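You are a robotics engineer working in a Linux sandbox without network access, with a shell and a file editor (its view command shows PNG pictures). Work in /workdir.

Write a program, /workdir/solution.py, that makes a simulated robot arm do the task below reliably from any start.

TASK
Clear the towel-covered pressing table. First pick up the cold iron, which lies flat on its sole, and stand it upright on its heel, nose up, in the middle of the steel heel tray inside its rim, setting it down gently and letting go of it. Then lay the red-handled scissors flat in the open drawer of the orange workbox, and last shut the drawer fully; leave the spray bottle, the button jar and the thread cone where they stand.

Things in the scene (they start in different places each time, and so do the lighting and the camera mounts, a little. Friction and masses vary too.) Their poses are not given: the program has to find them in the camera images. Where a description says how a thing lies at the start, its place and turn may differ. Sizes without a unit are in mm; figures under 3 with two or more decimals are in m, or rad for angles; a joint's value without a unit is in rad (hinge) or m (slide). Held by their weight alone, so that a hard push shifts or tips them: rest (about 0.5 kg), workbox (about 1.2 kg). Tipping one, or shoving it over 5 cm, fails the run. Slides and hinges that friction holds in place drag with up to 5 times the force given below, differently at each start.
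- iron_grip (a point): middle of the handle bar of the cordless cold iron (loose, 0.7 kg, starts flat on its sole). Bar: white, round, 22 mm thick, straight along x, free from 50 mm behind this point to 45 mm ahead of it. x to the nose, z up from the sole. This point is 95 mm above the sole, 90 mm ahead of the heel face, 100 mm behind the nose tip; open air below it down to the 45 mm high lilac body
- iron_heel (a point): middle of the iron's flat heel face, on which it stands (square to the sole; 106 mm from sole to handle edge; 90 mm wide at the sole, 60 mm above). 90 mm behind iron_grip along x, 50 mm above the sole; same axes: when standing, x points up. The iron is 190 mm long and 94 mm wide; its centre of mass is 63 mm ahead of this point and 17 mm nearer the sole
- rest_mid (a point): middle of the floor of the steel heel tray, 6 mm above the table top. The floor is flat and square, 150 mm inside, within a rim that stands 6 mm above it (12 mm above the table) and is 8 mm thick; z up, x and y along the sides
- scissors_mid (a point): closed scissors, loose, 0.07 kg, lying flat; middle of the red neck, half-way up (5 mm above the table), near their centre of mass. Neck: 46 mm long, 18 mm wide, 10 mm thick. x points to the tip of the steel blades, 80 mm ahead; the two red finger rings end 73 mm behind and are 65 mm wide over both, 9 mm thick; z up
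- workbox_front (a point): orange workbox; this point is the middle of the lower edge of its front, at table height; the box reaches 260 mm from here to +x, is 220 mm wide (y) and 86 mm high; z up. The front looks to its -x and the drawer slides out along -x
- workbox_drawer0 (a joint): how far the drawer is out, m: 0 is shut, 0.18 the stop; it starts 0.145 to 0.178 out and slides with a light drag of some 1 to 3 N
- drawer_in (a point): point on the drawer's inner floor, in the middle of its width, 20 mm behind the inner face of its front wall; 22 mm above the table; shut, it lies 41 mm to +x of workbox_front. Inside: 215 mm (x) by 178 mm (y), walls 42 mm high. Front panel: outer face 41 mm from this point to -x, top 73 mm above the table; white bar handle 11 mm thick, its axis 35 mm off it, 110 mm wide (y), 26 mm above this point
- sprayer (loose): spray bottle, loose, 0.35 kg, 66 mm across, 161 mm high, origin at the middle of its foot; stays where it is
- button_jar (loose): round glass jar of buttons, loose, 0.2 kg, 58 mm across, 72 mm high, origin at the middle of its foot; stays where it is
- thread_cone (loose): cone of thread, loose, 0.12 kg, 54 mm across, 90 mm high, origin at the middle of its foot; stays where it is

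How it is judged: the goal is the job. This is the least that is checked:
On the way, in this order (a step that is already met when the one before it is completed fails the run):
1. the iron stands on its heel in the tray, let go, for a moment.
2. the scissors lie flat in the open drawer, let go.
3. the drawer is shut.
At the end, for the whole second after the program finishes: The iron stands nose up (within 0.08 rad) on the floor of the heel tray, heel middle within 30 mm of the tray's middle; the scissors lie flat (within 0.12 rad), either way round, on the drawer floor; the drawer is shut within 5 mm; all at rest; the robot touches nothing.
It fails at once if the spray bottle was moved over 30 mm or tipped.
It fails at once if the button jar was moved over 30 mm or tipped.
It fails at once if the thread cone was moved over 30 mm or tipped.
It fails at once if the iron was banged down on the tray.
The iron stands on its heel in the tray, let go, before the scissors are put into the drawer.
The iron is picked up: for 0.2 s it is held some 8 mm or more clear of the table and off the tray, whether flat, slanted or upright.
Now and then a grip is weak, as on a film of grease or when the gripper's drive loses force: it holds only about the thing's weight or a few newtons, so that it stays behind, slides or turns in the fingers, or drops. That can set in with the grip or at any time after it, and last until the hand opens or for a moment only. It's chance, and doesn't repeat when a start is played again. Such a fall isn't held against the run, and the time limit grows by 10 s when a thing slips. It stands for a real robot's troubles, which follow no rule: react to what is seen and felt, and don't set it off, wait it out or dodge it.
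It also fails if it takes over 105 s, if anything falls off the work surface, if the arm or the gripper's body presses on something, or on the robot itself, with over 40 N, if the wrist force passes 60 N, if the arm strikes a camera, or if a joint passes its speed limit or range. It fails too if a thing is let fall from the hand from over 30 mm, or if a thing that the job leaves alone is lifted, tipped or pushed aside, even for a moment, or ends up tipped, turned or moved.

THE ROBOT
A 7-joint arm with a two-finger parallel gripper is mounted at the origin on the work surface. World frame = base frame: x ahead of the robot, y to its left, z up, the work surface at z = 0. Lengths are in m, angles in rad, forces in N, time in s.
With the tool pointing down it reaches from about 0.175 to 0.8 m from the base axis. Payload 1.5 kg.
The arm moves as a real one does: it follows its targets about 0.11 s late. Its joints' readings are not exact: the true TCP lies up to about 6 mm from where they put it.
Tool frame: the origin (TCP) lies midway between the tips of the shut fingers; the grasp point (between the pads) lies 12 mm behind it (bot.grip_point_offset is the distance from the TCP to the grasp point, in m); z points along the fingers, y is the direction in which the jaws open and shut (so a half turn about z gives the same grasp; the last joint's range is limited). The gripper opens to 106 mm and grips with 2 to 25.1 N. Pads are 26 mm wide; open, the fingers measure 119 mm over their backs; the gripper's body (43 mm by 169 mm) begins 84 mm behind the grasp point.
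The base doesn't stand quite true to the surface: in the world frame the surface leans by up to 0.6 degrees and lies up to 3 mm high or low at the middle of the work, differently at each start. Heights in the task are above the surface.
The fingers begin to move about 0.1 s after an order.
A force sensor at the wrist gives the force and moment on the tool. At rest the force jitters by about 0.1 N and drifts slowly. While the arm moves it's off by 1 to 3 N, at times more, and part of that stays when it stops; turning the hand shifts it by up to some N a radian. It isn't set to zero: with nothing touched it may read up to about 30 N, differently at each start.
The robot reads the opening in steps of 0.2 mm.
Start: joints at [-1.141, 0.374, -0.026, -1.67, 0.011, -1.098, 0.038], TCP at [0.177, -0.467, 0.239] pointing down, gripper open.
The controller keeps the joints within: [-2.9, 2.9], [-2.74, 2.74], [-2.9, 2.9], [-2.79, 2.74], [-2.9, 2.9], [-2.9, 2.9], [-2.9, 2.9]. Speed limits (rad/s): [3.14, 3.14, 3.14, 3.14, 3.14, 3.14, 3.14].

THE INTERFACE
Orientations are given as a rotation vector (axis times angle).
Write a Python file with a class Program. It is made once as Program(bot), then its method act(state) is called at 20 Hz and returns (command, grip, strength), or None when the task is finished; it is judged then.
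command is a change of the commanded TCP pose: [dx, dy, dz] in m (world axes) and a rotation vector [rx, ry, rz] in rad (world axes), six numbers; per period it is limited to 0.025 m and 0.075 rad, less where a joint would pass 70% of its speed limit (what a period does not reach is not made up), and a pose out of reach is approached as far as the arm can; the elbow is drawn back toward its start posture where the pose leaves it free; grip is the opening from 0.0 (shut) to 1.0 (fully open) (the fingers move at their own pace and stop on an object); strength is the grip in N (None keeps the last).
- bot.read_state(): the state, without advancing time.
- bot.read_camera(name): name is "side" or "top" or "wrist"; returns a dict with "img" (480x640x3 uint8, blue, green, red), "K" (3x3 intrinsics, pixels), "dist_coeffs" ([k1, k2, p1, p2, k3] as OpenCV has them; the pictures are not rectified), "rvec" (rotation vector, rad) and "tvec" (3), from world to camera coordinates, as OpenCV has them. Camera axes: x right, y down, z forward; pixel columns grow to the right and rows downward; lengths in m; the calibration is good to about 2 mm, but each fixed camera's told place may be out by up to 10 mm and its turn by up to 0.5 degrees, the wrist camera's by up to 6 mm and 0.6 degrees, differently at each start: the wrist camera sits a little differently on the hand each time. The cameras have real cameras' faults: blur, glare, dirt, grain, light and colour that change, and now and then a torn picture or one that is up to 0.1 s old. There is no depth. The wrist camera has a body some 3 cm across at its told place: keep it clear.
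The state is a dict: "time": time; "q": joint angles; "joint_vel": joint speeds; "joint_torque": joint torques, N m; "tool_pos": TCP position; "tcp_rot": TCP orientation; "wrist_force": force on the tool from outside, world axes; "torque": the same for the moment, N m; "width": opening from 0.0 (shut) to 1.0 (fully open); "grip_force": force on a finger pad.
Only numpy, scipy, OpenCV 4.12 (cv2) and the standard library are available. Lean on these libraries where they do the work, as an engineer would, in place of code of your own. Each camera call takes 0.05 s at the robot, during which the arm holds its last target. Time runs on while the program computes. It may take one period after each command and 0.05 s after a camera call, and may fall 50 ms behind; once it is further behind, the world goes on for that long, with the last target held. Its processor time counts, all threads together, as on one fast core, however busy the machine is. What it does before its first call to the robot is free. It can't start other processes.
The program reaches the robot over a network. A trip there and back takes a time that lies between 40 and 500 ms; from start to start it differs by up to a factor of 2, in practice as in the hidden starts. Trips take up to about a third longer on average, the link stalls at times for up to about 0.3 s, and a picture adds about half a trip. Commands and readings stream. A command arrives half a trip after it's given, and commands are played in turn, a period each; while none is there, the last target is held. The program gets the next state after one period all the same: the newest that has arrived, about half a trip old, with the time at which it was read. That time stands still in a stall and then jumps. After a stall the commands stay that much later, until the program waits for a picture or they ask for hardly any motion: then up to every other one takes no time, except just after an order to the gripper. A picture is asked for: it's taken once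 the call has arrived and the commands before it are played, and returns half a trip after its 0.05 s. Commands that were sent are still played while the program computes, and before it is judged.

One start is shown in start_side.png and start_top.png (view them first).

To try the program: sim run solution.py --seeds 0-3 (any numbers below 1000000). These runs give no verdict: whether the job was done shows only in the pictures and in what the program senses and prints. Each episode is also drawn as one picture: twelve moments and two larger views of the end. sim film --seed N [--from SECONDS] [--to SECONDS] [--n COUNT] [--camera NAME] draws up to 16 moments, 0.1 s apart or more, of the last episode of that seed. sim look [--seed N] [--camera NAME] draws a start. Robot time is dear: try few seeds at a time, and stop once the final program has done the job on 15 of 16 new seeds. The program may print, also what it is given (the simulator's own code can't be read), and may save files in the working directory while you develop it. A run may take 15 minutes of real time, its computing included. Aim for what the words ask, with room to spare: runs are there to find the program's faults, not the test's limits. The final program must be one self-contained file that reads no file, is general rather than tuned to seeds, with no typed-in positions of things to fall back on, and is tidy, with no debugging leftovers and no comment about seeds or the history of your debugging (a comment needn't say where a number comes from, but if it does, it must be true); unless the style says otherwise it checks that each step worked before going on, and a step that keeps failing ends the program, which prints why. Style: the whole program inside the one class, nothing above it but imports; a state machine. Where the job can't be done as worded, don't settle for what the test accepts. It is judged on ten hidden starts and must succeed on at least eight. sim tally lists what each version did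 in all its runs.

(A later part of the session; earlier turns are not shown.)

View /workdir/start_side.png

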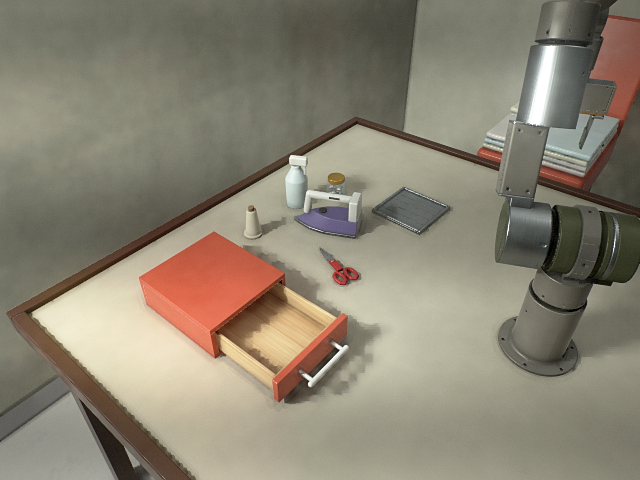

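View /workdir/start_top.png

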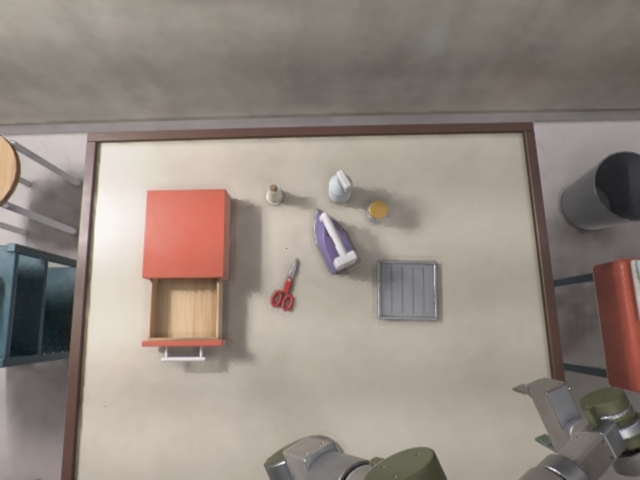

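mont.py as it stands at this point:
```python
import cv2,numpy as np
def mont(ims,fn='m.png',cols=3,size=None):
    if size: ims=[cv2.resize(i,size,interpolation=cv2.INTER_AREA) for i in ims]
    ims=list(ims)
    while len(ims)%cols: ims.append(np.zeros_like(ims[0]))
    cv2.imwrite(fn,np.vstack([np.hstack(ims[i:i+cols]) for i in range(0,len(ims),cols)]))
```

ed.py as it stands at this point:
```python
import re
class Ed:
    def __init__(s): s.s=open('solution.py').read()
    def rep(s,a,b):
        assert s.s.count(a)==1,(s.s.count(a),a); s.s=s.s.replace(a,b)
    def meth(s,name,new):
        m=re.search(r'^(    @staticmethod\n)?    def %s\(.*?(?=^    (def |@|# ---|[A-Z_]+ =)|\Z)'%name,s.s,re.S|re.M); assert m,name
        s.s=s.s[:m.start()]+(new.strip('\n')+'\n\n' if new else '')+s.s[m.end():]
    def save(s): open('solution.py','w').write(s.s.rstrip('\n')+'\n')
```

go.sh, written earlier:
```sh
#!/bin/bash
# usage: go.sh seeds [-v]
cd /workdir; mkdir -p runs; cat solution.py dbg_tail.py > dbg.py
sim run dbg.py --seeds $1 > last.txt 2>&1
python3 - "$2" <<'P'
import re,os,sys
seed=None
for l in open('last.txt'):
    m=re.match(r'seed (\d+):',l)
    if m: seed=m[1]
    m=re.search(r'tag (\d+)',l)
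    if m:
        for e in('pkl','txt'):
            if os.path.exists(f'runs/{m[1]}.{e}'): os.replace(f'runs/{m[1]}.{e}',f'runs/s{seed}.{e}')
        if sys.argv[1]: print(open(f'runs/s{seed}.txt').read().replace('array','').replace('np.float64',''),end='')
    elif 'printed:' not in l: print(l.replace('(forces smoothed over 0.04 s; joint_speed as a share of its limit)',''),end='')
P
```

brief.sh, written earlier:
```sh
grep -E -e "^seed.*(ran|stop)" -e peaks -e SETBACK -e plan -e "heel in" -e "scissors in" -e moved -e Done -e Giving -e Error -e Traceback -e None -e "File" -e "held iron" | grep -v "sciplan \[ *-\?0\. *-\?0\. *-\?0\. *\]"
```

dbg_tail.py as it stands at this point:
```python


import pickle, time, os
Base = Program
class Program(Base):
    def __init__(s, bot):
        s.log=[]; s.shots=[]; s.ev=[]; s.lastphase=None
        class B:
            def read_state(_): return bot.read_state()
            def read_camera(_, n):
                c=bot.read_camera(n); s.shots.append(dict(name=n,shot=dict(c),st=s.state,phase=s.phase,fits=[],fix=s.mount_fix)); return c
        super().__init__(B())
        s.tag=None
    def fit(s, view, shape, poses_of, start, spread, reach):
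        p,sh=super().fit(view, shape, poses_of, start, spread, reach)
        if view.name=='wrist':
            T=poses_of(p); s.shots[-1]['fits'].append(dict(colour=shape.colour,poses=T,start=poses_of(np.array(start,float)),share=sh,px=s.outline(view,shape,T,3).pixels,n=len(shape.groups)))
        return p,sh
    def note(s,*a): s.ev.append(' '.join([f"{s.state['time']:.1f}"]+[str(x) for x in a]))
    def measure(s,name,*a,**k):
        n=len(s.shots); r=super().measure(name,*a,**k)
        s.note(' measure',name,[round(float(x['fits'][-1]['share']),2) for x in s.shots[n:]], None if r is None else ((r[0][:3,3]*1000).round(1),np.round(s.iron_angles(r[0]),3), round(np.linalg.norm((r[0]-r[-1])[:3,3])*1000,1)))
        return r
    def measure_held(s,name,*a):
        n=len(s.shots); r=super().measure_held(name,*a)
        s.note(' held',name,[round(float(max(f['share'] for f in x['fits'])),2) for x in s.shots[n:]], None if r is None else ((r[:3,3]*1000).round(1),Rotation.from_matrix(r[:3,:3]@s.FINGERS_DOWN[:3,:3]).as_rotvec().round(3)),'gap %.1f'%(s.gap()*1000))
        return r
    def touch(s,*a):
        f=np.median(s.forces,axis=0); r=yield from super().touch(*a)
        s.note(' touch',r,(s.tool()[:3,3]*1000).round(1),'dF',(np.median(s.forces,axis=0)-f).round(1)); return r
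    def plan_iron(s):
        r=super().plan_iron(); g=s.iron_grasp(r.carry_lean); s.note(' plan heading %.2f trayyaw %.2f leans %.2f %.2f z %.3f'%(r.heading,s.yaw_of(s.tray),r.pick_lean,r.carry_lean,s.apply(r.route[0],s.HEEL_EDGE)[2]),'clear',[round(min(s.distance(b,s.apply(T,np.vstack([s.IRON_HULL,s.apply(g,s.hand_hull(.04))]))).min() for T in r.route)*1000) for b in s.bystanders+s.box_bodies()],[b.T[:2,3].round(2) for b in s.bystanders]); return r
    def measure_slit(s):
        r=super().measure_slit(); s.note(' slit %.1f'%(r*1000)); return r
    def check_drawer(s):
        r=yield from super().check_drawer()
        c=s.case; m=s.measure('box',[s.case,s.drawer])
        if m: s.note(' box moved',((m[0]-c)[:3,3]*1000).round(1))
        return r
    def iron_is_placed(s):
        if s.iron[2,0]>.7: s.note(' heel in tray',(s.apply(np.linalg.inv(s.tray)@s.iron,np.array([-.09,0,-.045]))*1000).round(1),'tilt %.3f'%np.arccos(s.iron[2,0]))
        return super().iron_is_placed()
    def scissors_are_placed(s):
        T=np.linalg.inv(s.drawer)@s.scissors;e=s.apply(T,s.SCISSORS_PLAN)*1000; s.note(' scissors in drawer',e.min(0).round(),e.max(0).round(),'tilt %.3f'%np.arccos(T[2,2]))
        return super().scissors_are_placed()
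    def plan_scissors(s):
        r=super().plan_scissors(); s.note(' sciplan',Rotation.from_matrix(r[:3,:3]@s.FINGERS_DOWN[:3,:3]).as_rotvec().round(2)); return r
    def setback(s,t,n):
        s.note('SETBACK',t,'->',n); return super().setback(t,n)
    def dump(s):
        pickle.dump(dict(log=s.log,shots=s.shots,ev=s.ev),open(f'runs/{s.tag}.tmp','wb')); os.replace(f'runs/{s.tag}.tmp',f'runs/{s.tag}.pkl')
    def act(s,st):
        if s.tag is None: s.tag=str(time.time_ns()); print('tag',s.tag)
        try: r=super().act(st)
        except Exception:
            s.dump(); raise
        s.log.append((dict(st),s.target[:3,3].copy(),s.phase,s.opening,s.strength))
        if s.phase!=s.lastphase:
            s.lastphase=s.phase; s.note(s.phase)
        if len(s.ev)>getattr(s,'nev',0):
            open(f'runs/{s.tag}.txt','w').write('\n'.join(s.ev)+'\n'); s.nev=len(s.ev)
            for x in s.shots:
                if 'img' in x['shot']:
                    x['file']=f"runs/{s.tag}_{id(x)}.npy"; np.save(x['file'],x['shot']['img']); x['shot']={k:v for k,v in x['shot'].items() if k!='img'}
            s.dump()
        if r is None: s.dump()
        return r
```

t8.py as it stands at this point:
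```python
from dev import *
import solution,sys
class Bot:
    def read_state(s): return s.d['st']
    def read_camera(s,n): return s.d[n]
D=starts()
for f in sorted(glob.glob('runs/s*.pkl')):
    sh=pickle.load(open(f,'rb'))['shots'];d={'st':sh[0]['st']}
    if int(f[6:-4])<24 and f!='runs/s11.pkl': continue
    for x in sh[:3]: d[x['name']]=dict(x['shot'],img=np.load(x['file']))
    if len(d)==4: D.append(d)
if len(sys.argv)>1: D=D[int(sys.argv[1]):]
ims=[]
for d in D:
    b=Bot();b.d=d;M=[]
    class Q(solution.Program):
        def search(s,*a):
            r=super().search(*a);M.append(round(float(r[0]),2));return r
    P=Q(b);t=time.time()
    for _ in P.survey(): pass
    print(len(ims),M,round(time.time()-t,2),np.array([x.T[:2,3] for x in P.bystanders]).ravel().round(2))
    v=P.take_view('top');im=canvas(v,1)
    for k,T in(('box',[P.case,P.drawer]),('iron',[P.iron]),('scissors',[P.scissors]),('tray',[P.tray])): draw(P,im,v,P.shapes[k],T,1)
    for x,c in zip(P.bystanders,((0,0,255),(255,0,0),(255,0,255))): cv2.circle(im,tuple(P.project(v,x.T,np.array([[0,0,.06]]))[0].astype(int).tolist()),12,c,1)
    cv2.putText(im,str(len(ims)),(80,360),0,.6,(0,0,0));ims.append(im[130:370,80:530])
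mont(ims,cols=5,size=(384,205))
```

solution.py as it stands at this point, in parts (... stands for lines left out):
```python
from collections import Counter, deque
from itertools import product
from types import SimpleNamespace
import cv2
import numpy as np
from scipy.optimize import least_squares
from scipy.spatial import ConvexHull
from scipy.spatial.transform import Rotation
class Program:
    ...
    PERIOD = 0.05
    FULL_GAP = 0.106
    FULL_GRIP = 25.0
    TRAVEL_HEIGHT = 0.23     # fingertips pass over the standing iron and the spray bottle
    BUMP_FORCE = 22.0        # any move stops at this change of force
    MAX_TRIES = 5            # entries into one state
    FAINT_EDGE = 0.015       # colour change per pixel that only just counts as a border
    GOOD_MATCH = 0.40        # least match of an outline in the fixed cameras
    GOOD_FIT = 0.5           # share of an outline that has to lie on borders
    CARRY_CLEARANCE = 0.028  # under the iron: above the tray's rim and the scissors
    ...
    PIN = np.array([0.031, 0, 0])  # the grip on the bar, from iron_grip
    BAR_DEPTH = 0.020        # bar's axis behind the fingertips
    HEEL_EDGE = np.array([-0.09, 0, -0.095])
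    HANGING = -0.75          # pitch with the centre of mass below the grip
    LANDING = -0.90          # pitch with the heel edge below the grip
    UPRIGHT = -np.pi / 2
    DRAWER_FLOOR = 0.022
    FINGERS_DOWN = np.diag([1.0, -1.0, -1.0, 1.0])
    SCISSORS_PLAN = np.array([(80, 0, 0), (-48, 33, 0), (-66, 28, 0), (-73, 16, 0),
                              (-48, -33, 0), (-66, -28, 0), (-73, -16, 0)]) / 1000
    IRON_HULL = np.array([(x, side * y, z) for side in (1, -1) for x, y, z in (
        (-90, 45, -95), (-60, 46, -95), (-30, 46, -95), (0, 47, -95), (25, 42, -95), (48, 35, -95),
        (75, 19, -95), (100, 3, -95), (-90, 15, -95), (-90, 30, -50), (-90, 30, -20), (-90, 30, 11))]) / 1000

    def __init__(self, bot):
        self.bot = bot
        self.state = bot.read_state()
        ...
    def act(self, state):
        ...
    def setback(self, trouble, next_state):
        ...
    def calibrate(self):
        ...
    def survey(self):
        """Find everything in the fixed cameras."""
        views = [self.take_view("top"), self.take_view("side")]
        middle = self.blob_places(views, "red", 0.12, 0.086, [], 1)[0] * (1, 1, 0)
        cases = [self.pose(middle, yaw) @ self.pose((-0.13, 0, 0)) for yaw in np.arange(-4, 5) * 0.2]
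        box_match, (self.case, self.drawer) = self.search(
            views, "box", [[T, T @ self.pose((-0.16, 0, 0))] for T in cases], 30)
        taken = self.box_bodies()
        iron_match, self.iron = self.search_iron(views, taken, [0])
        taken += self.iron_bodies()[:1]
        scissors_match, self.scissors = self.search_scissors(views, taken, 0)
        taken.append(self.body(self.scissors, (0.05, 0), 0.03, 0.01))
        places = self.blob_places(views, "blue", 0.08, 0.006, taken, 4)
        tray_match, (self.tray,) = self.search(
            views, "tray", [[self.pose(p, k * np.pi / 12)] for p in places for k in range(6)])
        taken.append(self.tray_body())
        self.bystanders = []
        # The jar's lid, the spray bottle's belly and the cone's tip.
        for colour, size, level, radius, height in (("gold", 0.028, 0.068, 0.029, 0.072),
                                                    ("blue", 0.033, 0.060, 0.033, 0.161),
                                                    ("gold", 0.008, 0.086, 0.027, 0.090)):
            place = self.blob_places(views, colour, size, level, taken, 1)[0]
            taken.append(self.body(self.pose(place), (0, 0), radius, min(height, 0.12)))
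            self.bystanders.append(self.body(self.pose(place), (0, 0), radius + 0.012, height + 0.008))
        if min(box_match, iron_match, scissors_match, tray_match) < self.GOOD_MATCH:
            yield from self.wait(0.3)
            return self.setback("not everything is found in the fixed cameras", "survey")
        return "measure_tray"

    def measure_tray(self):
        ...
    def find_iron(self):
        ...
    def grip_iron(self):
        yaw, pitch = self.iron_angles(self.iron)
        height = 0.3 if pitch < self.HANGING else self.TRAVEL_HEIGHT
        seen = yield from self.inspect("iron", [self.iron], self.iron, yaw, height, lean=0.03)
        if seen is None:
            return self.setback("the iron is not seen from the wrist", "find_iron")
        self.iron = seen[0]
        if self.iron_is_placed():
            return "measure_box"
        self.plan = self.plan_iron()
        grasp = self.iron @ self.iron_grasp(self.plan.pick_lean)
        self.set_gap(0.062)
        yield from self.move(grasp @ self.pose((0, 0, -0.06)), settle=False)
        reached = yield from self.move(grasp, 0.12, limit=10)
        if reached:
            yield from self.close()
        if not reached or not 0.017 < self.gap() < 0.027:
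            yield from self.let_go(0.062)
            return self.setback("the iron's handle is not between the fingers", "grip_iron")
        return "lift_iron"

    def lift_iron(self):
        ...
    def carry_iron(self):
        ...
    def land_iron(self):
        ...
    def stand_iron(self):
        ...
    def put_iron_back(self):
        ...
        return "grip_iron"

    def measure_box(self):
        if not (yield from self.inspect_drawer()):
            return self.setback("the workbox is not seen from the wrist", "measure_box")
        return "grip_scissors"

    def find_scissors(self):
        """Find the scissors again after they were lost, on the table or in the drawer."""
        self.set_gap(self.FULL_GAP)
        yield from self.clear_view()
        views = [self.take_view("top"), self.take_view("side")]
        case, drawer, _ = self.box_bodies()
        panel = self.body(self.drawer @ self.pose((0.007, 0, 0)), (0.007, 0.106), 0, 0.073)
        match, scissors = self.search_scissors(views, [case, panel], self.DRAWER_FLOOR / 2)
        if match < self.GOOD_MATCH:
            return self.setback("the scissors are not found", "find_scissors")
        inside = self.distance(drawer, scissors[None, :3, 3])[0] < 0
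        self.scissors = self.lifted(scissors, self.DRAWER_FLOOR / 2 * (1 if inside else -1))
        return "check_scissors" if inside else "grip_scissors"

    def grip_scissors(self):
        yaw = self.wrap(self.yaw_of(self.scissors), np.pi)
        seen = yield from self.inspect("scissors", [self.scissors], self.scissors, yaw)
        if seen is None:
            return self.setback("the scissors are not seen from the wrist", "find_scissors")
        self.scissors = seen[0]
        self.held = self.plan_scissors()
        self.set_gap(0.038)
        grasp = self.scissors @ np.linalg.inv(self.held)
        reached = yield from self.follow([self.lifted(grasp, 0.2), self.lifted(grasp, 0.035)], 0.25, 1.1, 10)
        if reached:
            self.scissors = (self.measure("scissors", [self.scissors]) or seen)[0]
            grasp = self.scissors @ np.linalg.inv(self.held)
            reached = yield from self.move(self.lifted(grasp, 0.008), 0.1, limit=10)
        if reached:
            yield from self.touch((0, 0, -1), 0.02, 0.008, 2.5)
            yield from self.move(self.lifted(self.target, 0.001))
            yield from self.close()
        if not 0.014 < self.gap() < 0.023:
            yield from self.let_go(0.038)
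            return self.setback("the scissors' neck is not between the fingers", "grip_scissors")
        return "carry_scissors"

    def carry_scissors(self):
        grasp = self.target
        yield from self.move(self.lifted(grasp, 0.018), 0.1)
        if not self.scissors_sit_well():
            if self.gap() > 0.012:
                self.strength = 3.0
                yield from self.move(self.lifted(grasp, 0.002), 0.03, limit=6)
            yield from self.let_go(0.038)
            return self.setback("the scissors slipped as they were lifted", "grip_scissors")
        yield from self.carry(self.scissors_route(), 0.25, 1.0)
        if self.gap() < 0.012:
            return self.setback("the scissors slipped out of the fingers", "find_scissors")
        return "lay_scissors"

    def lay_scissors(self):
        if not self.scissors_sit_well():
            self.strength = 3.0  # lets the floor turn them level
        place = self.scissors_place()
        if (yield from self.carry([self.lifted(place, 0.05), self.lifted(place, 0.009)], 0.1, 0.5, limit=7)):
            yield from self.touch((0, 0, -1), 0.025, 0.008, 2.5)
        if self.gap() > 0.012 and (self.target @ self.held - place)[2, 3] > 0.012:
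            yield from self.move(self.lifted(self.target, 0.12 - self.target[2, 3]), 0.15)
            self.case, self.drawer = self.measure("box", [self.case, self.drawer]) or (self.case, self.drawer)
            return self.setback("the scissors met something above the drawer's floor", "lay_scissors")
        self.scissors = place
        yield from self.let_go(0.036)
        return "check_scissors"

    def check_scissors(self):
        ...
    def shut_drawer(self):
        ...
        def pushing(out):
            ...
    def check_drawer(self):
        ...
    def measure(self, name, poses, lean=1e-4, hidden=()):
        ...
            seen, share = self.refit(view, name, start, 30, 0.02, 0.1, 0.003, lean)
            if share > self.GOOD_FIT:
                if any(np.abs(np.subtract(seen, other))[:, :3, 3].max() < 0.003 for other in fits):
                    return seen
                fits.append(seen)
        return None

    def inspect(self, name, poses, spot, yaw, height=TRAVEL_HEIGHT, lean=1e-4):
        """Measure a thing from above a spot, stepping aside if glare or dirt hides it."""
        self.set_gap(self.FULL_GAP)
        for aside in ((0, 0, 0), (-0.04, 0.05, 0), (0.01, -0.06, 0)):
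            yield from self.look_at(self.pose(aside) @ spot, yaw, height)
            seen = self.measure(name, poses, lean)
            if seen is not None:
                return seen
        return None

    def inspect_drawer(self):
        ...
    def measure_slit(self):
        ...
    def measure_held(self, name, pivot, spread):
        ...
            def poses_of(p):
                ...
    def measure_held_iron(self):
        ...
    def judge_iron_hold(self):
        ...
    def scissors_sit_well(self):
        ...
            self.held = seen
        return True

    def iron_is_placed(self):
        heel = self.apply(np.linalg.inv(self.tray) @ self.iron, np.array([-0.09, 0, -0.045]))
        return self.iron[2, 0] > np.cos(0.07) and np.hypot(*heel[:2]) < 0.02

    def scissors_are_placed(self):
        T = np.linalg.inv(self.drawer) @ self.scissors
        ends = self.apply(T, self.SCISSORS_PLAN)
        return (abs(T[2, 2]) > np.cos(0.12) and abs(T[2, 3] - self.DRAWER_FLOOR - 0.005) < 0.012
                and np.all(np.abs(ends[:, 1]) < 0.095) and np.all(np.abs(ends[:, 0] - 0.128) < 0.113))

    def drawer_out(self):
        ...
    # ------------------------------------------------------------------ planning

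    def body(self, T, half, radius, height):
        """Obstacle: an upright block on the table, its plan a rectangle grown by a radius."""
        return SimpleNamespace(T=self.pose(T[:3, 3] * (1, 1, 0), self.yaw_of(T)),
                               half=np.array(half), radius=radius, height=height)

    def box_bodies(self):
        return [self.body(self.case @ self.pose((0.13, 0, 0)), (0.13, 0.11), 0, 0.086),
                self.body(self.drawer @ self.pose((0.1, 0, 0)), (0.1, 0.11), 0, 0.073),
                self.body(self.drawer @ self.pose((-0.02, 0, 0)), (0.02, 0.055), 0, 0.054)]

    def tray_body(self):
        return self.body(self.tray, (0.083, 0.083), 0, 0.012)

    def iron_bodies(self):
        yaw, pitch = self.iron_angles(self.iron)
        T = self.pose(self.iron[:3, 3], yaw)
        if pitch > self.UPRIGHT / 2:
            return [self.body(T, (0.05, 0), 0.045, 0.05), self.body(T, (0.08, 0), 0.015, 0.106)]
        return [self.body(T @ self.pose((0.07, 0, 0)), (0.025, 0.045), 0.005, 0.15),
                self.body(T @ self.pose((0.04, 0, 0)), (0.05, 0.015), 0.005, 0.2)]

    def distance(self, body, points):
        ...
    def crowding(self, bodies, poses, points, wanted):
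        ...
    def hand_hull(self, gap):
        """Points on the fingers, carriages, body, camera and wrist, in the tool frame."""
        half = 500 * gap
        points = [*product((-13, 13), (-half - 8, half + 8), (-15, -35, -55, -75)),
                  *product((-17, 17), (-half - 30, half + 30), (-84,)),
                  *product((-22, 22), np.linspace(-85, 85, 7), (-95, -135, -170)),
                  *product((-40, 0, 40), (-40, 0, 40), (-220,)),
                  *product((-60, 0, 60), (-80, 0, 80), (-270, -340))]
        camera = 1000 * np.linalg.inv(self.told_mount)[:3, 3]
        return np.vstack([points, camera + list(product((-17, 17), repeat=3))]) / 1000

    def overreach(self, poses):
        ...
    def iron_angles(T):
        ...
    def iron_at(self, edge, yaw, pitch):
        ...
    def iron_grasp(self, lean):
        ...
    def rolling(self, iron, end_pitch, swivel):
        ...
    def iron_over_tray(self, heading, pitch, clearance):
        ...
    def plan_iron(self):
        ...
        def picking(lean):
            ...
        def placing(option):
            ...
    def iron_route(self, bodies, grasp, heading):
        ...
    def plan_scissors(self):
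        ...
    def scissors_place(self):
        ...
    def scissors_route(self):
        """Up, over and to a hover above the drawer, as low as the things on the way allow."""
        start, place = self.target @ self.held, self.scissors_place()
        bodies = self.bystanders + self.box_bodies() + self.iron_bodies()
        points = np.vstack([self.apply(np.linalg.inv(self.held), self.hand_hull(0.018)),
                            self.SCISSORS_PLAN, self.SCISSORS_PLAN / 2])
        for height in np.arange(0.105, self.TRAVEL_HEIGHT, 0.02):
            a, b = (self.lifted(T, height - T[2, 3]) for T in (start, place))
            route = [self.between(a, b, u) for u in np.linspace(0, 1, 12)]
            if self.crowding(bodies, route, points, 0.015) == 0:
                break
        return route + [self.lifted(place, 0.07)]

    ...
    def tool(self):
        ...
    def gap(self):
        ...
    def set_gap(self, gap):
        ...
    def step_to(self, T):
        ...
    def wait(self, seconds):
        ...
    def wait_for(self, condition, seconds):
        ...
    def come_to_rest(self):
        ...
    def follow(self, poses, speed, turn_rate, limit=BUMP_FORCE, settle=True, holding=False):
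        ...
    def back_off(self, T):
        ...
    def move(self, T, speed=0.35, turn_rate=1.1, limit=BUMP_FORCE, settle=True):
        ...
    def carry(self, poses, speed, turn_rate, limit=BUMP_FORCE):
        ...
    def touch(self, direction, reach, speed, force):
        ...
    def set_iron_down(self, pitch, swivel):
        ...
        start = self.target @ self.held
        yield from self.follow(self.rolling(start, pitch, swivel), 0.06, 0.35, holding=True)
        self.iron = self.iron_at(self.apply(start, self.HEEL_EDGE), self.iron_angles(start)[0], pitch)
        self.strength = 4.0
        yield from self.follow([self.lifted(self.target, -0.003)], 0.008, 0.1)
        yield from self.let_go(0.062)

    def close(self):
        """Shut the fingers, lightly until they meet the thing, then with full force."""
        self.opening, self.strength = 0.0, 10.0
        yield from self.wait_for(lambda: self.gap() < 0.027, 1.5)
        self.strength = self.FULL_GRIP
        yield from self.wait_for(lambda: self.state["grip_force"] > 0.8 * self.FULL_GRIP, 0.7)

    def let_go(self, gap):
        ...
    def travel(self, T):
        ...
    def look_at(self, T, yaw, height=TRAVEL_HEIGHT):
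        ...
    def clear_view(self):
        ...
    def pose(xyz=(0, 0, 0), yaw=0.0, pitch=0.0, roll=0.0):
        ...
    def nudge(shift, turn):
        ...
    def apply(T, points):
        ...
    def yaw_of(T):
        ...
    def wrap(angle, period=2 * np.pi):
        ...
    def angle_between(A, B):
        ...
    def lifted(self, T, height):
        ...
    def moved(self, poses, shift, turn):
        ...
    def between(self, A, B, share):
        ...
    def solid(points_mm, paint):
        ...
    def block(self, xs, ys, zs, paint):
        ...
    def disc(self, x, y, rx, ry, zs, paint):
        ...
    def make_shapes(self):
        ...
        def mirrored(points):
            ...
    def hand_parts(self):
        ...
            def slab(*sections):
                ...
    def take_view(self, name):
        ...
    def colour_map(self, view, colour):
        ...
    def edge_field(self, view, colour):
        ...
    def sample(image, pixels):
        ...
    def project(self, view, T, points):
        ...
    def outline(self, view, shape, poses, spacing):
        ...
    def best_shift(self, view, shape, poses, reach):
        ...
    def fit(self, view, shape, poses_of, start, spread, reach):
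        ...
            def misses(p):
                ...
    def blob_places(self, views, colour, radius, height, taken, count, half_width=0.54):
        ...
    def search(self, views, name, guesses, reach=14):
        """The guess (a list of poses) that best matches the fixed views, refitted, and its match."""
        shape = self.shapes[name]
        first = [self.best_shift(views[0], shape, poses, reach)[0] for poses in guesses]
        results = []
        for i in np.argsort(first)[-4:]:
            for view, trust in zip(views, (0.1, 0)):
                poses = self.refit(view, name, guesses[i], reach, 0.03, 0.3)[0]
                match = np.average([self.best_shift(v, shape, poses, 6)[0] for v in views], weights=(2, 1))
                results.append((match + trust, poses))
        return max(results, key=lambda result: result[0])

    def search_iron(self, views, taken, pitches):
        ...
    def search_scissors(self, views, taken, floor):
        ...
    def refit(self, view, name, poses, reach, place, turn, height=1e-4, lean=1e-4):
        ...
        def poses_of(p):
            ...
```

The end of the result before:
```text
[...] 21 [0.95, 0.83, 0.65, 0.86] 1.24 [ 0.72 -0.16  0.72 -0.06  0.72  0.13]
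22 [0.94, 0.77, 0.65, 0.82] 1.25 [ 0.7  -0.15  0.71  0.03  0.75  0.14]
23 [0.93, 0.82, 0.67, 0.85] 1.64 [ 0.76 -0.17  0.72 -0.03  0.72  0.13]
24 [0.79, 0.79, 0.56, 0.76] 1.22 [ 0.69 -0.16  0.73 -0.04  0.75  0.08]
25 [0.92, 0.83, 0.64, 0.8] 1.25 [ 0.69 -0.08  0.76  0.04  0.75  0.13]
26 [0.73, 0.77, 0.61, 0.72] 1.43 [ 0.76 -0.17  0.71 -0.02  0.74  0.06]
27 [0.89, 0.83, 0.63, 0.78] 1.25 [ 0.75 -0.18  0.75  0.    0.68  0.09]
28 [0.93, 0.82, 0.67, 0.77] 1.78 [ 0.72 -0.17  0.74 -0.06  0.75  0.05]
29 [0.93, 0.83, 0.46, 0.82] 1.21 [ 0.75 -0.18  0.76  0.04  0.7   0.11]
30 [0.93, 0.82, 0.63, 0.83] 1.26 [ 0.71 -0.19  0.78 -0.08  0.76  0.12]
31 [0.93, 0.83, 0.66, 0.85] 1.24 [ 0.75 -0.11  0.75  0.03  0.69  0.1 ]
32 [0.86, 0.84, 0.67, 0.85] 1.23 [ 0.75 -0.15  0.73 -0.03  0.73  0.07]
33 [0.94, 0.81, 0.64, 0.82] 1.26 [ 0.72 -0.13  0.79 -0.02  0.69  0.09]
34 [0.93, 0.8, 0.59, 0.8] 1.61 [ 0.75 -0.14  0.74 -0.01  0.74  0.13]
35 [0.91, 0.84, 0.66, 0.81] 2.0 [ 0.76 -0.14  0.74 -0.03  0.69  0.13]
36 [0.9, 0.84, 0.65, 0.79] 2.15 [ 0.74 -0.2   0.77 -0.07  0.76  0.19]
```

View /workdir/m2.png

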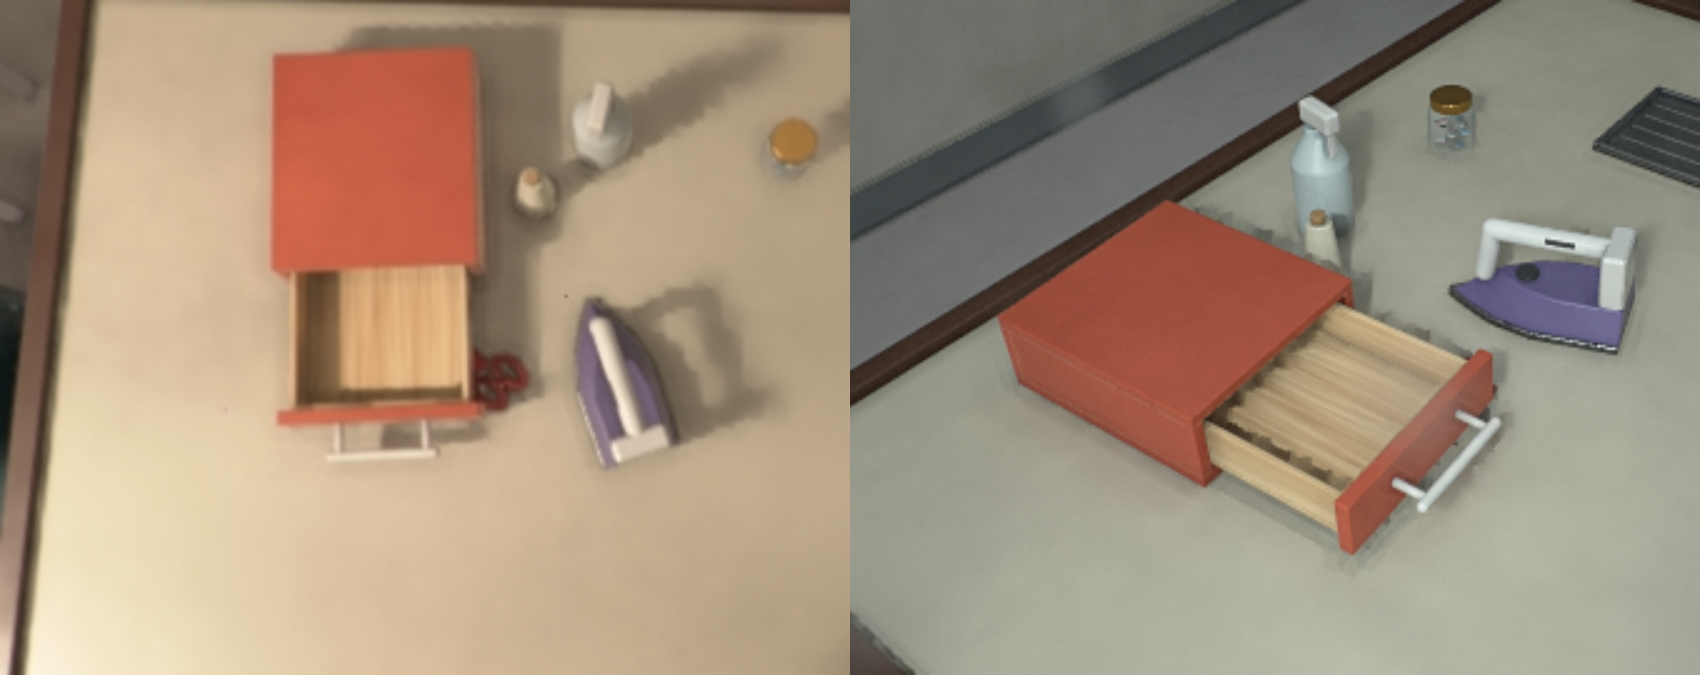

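```bash
cd /workdir; rm pics/look_*; for s in $(seq 100 179); do sim look --seed $s --camera top; done > looks.txt; python3 -c "
import cv2
from mont import mont
o=[]
for i,l in enumerate(open('looks.txt')):
    im=cv2.imread(l.split()[-1])[150:360,130:420].copy();cv2.putText(im,str(100+i),(240,200),0,.6,(0,0,0));o.append(im)
mont(o,cols=8,size=(240,174))"
```

View /workdir/m.png

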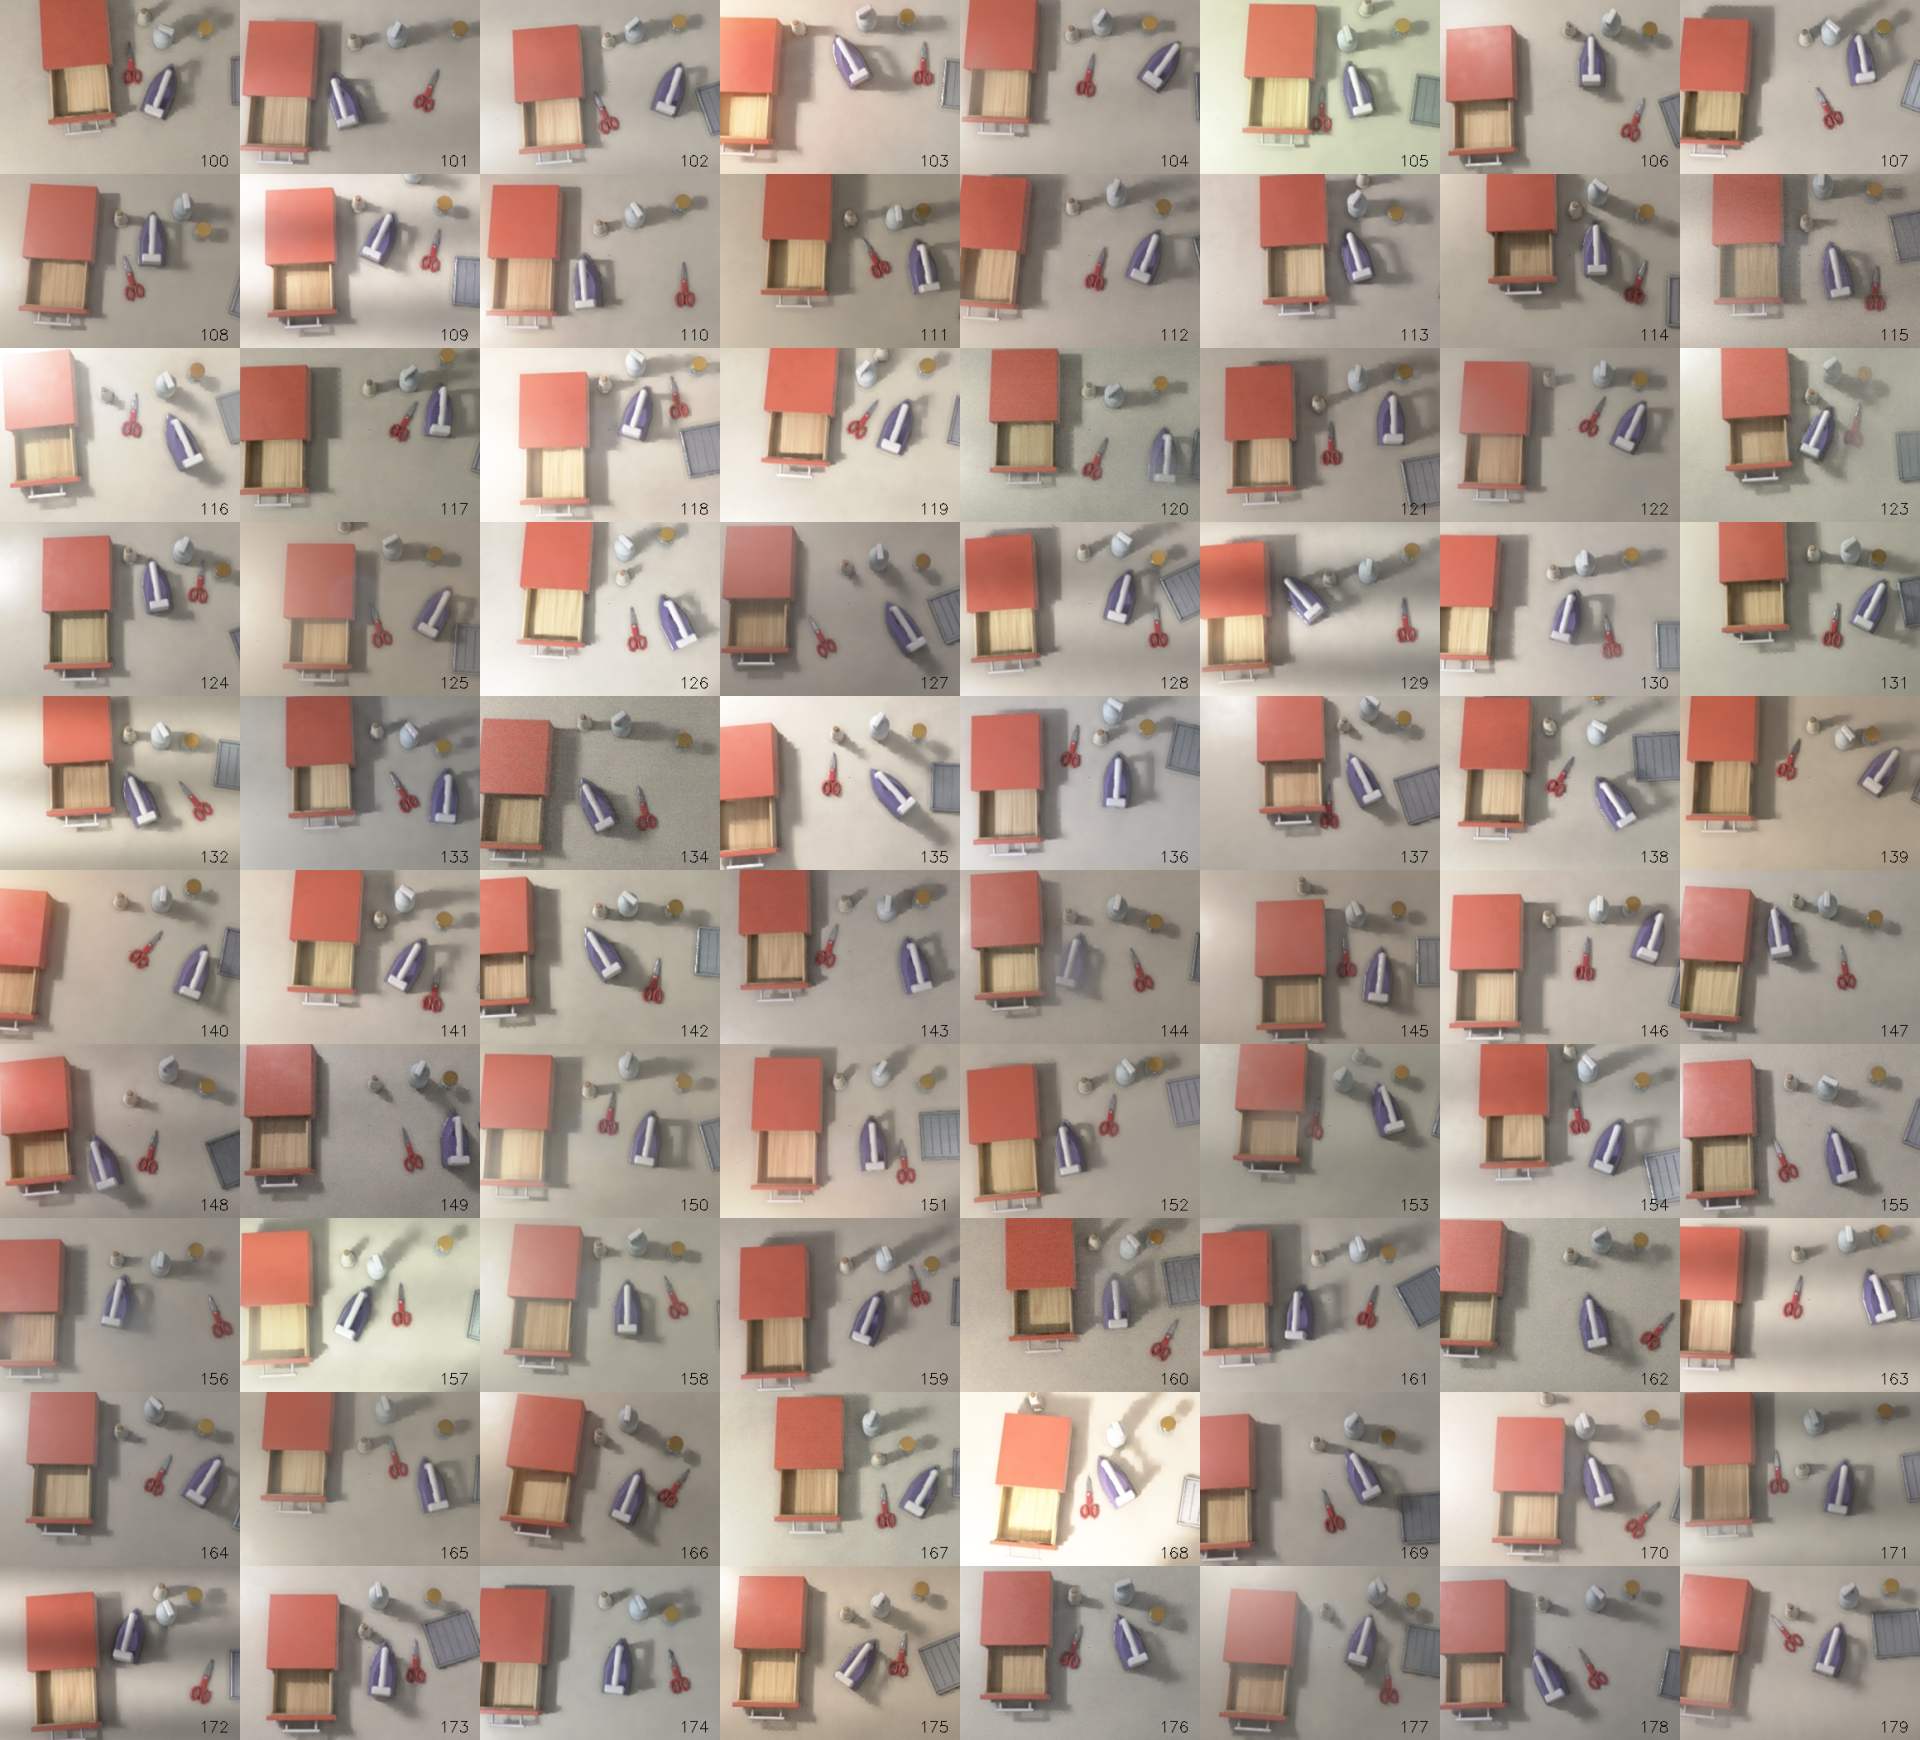

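```bash
cd /workdir; python3 - <<'E'
from ed import Ed
e=Ed()
e.rep('''    IRON_HULL =''','''    # Ways to grip the scissors (x, y, turn of the jaws, width): the neck; then, only to pull
    # them from under the drawer, both rings, either ring lengthwise, and the blades.
    SCISSORS_GRIPS = ((0, 0, 0, 0.018), (-0.047, 0, 0, 0.065), (-0.047, 0.025, np.pi / 2, 0.051),
                      (-0.047, -0.025, np.pi / 2, 0.051), (0.038, 0, 0, 0.015))
    IRON_HULL =''')
e.rep('''        scissors_match, self.scissors = self.search_scissors(views, taken, 0)
        taken.append(self.body(self.scissors, (0.05, 0), 0.03, 0.01))
''','')
e.rep("min(box_match, iron_match, scissors_match, tray_match)","min(box_match, iron_match, tray_match)")
e.rep('''        return "measure_tray"
''','''        self.scissors = self.search_scissors(views, [0])
        return "measure_tray"
''')
e.rep('''        return "grip_scissors"

    def find_scissors''','''        return "find_scissors" if self.scissors is None else "grip_scissors"

    def find_scissors''')
e.meth('find_scissors','''
    def find_scissors(self):
        """Look for lost scissors, on the table or in the drawer."""
        self.set_gap(self.FULL_GAP)
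        yield from self.clear_view()
        self.scissors = self.search_scissors([self.take_view("top"), self.take_view("side")], [0, self.DRAWER_FLOOR])
        if self.scissors is None:
            return self.setback("the scissors are not in sight", "find_scissors")
        return "grip_scissors" if self.scissors_on_table() else "check_scissors"
''')
e.meth('grip_scissors','''
    def grip_scissors(self):
        hidden = self.box_parts() if self.scissors_on_table() else []
        seen = yield from self.inspect("scissors", [self.scissors], self.pose(0.5 * self.way_out()) @ self.scissors,
                                       self.wrap(self.yaw_of(self.scissors), np.pi), hidden=hidden)
        if seen is None:
            return self.setback("the scissors are not seen from the wrist", "find_scissors")
        self.scissors = seen[0]
        self.held, width, trapped = self.plan_scissors()
        self.set_gap(width + 0.017)
        grasp = self.scissors @ np.linalg.inv(self.held)
        reached = yield from self.follow([self.lifted(grasp, 0.2), self.lifted(grasp, 0.035)], 0.25, 1.1, 10)
        if reached:
            closer = self.measure("scissors", seen, hidden=hidden)
            if closer is not None and np.linalg.norm((closer[0] - seen[0])[:3, 3]) < 0.012:
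                self.scissors = closer[0]
            grasp = self.scissors @ np.linalg.inv(self.held)
            reached = yield from self.move(self.lifted(grasp, 0.008), 0.1, limit=10)
        if reached:
            yield from self.touch((0, 0, -1), 0.02, 0.008, 2.5)
            yield from self.move(self.lifted(self.target, 0.001))
            yield from self.close(width)
        if abs(self.gap() - width) > 0.006:
            yield from self.let_go(width + 0.017)
            return self.setback("the scissors are not between the fingers", "grip_scissors")
        return "free_scissors" if trapped else "carry_scissors"

    def free_scissors(self):
        """Slide the scissors along the table, out from under the drawer."""
        gap, way = self.gap(), self.way_out()
        yield from self.move(self.pose(way + (0, 0, 0.0015)) @ self.target, 0.08, limit=10)
        self.scissors = self.pose(way) @ self.scissors
        yield from self.let_go(gap + 0.017)
        return "grip_scissors"
''')
e.s=e.s.replace("self.let_go(0.038)","self.let_go(0.036)")
e.rep("            yield from self.close()\n        if not reached or","            yield from self.close(0.022)\n        if not reached or")
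e.rep("def close(self):","def close(self, width):")
e.rep("self.gap() < 0.027, 1.5","self.gap() < width + 0.004, 1.5")
e.rep("height=TRAVEL_HEIGHT, lean=1e-4):","height=TRAVEL_HEIGHT, lean=1e-4, hidden=()):")
e.rep("seen = self.measure(name, poses, lean)","seen = self.measure(name, poses, lean, hidden)")
e.rep('''    def scissors_are_placed(self):''','''    def scissors_on_table(self):
        return (self.scissors - self.case)[2, 3] < 0.005 + self.DRAWER_FLOOR / 2

    def scissors_are_placed(self):''')
e.meth('box_bodies','''
    def box_bodies(self):
        """The case, the drawer's panel, its handle, and the drawer itself."""
        return [self.body(self.case @ self.pose((0.1365, 0, 0)), (0.1235, 0.11), 0, 0.086),
                self.body(self.drawer @ self.pose((0.0065, 0, 0)), (0.0065, 0.106), 0, 0.073),
                self.body(self.drawer @ self.pose((-0.02, 0, 0)), (0.02, 0.055), 0, 0.054),
                self.body(self.drawer @ self.pose((0.11, 0, 0)), (0.1, 0.096), 0, 0.064)]

    def box_parts(self):
        return [(part, T) for group, T in zip(self.shapes["box"].groups, (self.case, self.drawer)) for part in group]
''')
e.rep("*product((-13, 13), (-half - 8, half + 8), (-15, -35, -55, -75))","*product((-13, 0, 13), (-half - 8, half + 8), (-15, -35, -55, -75))")
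e.meth('plan_scissors','''
    def way_out(self):
        """The sideways shift that takes scissors lying close to the box well clear of it."""
        plan = self.apply(self.scissors, self.SCISSORS_PLAN)
        if not self.scissors_on_table() or min(self.distance(b, plan).min() for b in self.box_bodies()) > 0.03:
            return np.zeros(3)
        across = self.apply(np.linalg.inv(self.case), plan)[:, 1]
        side = np.sign(across.mean())
        return side * (0.11 + 0.035 - min(side * across)) * self.case[:3, 1]

    def plan_scissors(self):
        """Choose a grasp, as upright as the neighbours allow.

        Returns the scissors' pose in the hand, the width gripped, and whether they are trapped."""
        box = self.box_bodies() if self.scissors_on_table() else self.box_bodies()[:2]
        bodies = self.bystanders + box + self.iron_bodies()
        level = self.pose(self.scissors[:3, 3], self.yaw_of(self.scissors))
        options = []
        for rank, (x, y, turn, width) in enumerate(self.SCISSORS_GRIPS[:None if self.way_out().any() else 1]):
            hand = self.hand_hull(width + 0.017)
            place = self.apply(level, np.array([x, y, 0]))
            yaw = self.wrap(self.yaw_of(level) + turn, np.pi)
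            for pitch, roll in product((0, -0.15, 0.15, -0.3, 0.3), (0, -0.08, 0.08, -0.16, 0.16)):
                grasp = (self.pose(place, yaw, pitch, roll) @ self.FINGERS_DOWN
                         @ self.pose((0, 0, 0.005 - 0.012 * abs(pitch) - (width / 2 + 0.012) * abs(roll))))
                path = [self.lifted(grasp, height) for height in (0, 0.03, 0.06)]
                cost = (self.crowding(bodies, path, hand, 0.007) + self.overreach(path)
                        + 0.01 * abs(pitch) + 0.03 * abs(roll) + 0.002 * (rank > 0) + 0.001 * rank)
                options.append((cost, rank, grasp, width))
        _, rank, grasp, width = min(options, key=lambda option: option[0])
        covered = self.scissors_on_table() and self.crowding(box, [level], self.SCISSORS_PLAN, 0.006) > 0
        return np.linalg.inv(grasp) @ self.scissors, width, covered or rank > 0
''')
e.rep("[(80, 0, 0), (-48, 33, 0),","[(80, 0, 0), (40, 0, 0), (0, 0, 0), (-48, 33, 0),")
e.rep('''(-66, 28, 0), (-73, 16, 0),
                              (-48''','''(-66, 28, 0),
                              (-73, 16, 0), (-48''')
e.rep('''self.hand_hull(0.018)),
                            self.SCISSORS_PLAN, self.SCISSORS_PLAN / 2])''','''self.hand_hull(0.018)), self.SCISSORS_PLAN])''')
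e.meth('search_scissors','''
    def search_scissors(self, views, floors):
        """The scissors' pose on one of these levels; None if they are not in sight."""
        results = []
        for floor in floors:
            for view in views:
                view.hidden = [] if floor else self.box_parts()
            places = self.blob_places(views, "red", 0.03, floor + 0.005, self.box_bodies()[:2], 3)
            inside = [self.distance(self.box_bodies()[-1], place[None])[0] < 0 for place in places]
            guesses = [[self.pose(place, k * np.pi / 9) @ self.pose((0.035, 0, 0))]
                       for place, in_drawer in zip(places, inside) if in_drawer or not floor for k in range(18)]
            if guesses:
                results.append(self.search(views, "scissors", guesses))
        match, (scissors,) = max(results, key=lambda result: result[0])
        return scissors if match > self.GOOD_MATCH else None
''')
e.rep('''                match = np.average([self.best_shift(v, shape, poses, 6)[0] for v in views], weights=(2, 1))
                results.append((match + trust, poses))''','''                top, side = (self.best_shift(v, shape, poses, 6)[0] for v in views)
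                results.append((max(0.8 * top, (2 * top + side) / 3) + trust, poses))''')
e.save()
s=open('dbg_tail.py').read()
s=s.replace("Rotation.from_matrix(r[:3,:3]@s.FINGERS_DOWN[:3,:3]).as_rotvec().round(2)); return r","Rotation.from_matrix(r[0][:3,:3]@s.FINGERS_DOWN[:3,:3]).as_rotvec().round(2),r[1:],s.way_out().round(3)); return r")
open('dbg_tail.py','w').write(s)
s=open('t8.py').read()
s=s.replace("('tray',[P.tray])):","('tray',[P.tray]))[:4 if P.scissors is not None else 2]:")
open('t8.py','w').write(s)
E
sed -i 's/ | grep -v "sciplan.*//' brief.sh
OMP_NUM_THREADS=1 python3 t8.py | awk '{printf "%s %s %s; ",$1,$5,$6}'; ./go.sh 34,105,137,153 -v > out.txt; bash brief.sh < out.txt
```

```text
0 0.68] 1.58; 1 0.56] 1.9; 2 0.57] 2.07; 3 0.62] 1.88; 4 0.65] 2.08; 5 0.64] 2.16; 6 0.65] 2.12; 7 0.67] 2.12; 8 0.6] 1.99; 9 0.65] 1.56; 10 0.65] 1.47; 11 0.56] 1.64; 12 0.64] 1.3; 13 0.64] 1.89; 14 0.67] 1.93; 15 0.61] 1.97; 16 0.67] 1.58; 17 0.66] 2.12; 18 0.64] 2.04; 19 0.65] 2.03; 20 0.62] 1.6; 21 0.65] 1.22; 22 0.65] 1.46; 23 0.67] 2.05; 24 0.58] 2.1; 25 0.64] 1.45; 26 0.61] 1.56; 27 0.63] 1.69; 28 0.67] 1.51; 29 0.5] 1.37; 30 0.63] 1.87; 31 0.66] 1.83; 32 0.67] 1.83; 33 0.64] 1.83; 34 0.59] 1.59; 35 0.66] 1.34; 36 0.65] 1.52; seed 34: ran (81.08 s, 2.1 s of it while the program computed)
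  peaks : {'wrist_N': 19.65, 'joint_speed': 0.49}
8.5  plan heading -1.55 trayyaw 1.61 leans 0.45 0.65 z 0.030 clear [149, 176, 154, 158, 102, 156, 114] [([ 0.75, -0.18]), ([0.76, 0.04]), ([0.7 , 0.11])]
14.5  held iron [0.94] (([-22.1,  -0.6,   0.1]), ([-0.006,  0.64 ,  0.006])) gap 21.5
19.1  held iron [0.86] (([-22.9,  -0.1,   0.7]), ([-0.006,  0.65 ,  0.   ])) gap 21.5
22.3  held iron [0.86] (([-22.7,  -0.2,   0.5]), ([-0.013,  0.632,  0.001])) gap 21.5
28.5  heel in tray [ 1.6  0.8 -1.4] tilt 0.021
34.8  sciplan [ 0.    0.   -1.57] (0.051, np.True_) [ 0.009 -0.112 -0.   ]
50.9  sciplan [-0.  0.  0.] (0.018, False) [0. 0. 0.]
67.9  scissors in drawer [ 44. -64.  20.] [146.  75.  27.] tilt 0.045
78.1  box moved [-0.3 -0.9  0.4]
    Done after 78.1 s.
seed 105: ran (73.81 s, 2.25 s of it while the program computed)
  peaks : {'wrist_N': 14.43, 'joint_speed': 0.35}
8.5  plan heading -1.70 trayyaw 1.44 leans 0.15 0.65 z 0.029 clear [138, 80, 208, 95, 121, 174, 105] [([ 0.76, -0.14]), ([0.72, 0.05]), ([ 0.84, -0.03])]
15.3  held iron [0.89] (([-26.6,  -0.6,  -6.3]), ([-0.002,  0.663,  0.005])) gap 21.0
20.2  held iron [0.88] (([-27.2,  -0.5,  -7.5]), ([-0.006,  0.614,  0.003])) gap 21.0
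23.4  held iron [0.88] (([-27.2,  -0.4,  -7.7]), ([-0.011,  0.612,  0.002])) gap 21.0
29.5  heel in tray [0.5 0.3 2. ] tilt 0.019
35.1  sciplan [ 0.  0. -0.] (0.018, np.True_) [ 0.    -0.043 -0.   ]
45.2  sciplan [-0. -0. -0.] (0.018, False) [0. 0. 0.]
61.2  scissors in drawer [ 46. -60.  21.] [159.  72.  27.] tilt 0.041
71.0  box moved [ 0.3 -1.1  0.4]
    Done after 71.0 s.
seed 137: ran (78.64 s, 1.95 s of it while the program computed)
  peaks : {'wrist_N': 22.63, 'joint_speed': 0.41}
9.1  plan heading -1.25 trayyaw 0.30 leans 0.45 0.65 z 0.029 clear [108, 124, 117, 107, 107, 160, 104] [([ 0.74, -0.16]), ([ 0.79, -0.05]), ([0.74, 0.04])]
15.3  held iron [0.83] (([-23.8,  -0.4,  -2.2]), ([-0.007,  0.629,  0.009])) gap 21.5
19.4  held iron [0.89] (([-24. ,  -0.3,  -1.3]), ([-0.008,  0.629,  0.01 ])) gap 21.5
22.9  held iron [0.91] (([-24.2,  -0.3,  -1.3]), ([-0.008,  0.625,  0.009])) gap 21.5
29.2  heel in tray [ 0.4  0.9 -2.8] tilt 0.006
35.1  sciplan [ 0.  0. -0.] (0.065, True) [ 0.003 -0.064 -0.   ]
46.7  sciplan [-0. -0. -0.] (0.018, False) [0. 0. 0.]
65.0  scissors in drawer [ 44. -71.  21.] [152.  64.  26.] tilt 0.036
75.3  box moved [-0.7 -0.5 -0.3]
    Done after 75.3 s.
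seed 153: ran (67.15 s, 2.12 s of it while the program computed)
  peaks : {'wrist_N': 13.67, 'joint_speed': 0.45}
7.3  plan heading -1.85 trayyaw 1.31 leans 0.30 0.65 z 0.027 clear [63, 92, 136, 246, 284, 336, 262] [([ 0.76, -0.16]), ([0.73, 0.03]), ([ 0.83, -0.02])]
13.5  held iron [0.9] (([-23.4,  -0.5,  -4.1]), ([-0.001,  0.63 ,  0.005])) gap 21.3
18.4  held iron [0.91] (([-23.8,  -0.4,  -4. ]), ([-0.001,  0.62 ,  0.005])) gap 21.3
21.5  held iron [0.9] (([-23.9,  -0.3,  -4.2]), ([-0.003,  0.618,  0.004])) gap 21.3
27.6  heel in tray [-3.2  1.4  1. ] tilt 0.013
34.6  sciplan [-0.  -0.3 -0. ] (0.018, False) [-0.    -0.036 -0.   ]
53.6  scissors in drawer [ 41. -71.  21.] [142.  67.  27.] tilt 0.053
64.1  box moved [ 0.  -0.6 -0.4]
    Done after 64.1 s.
```

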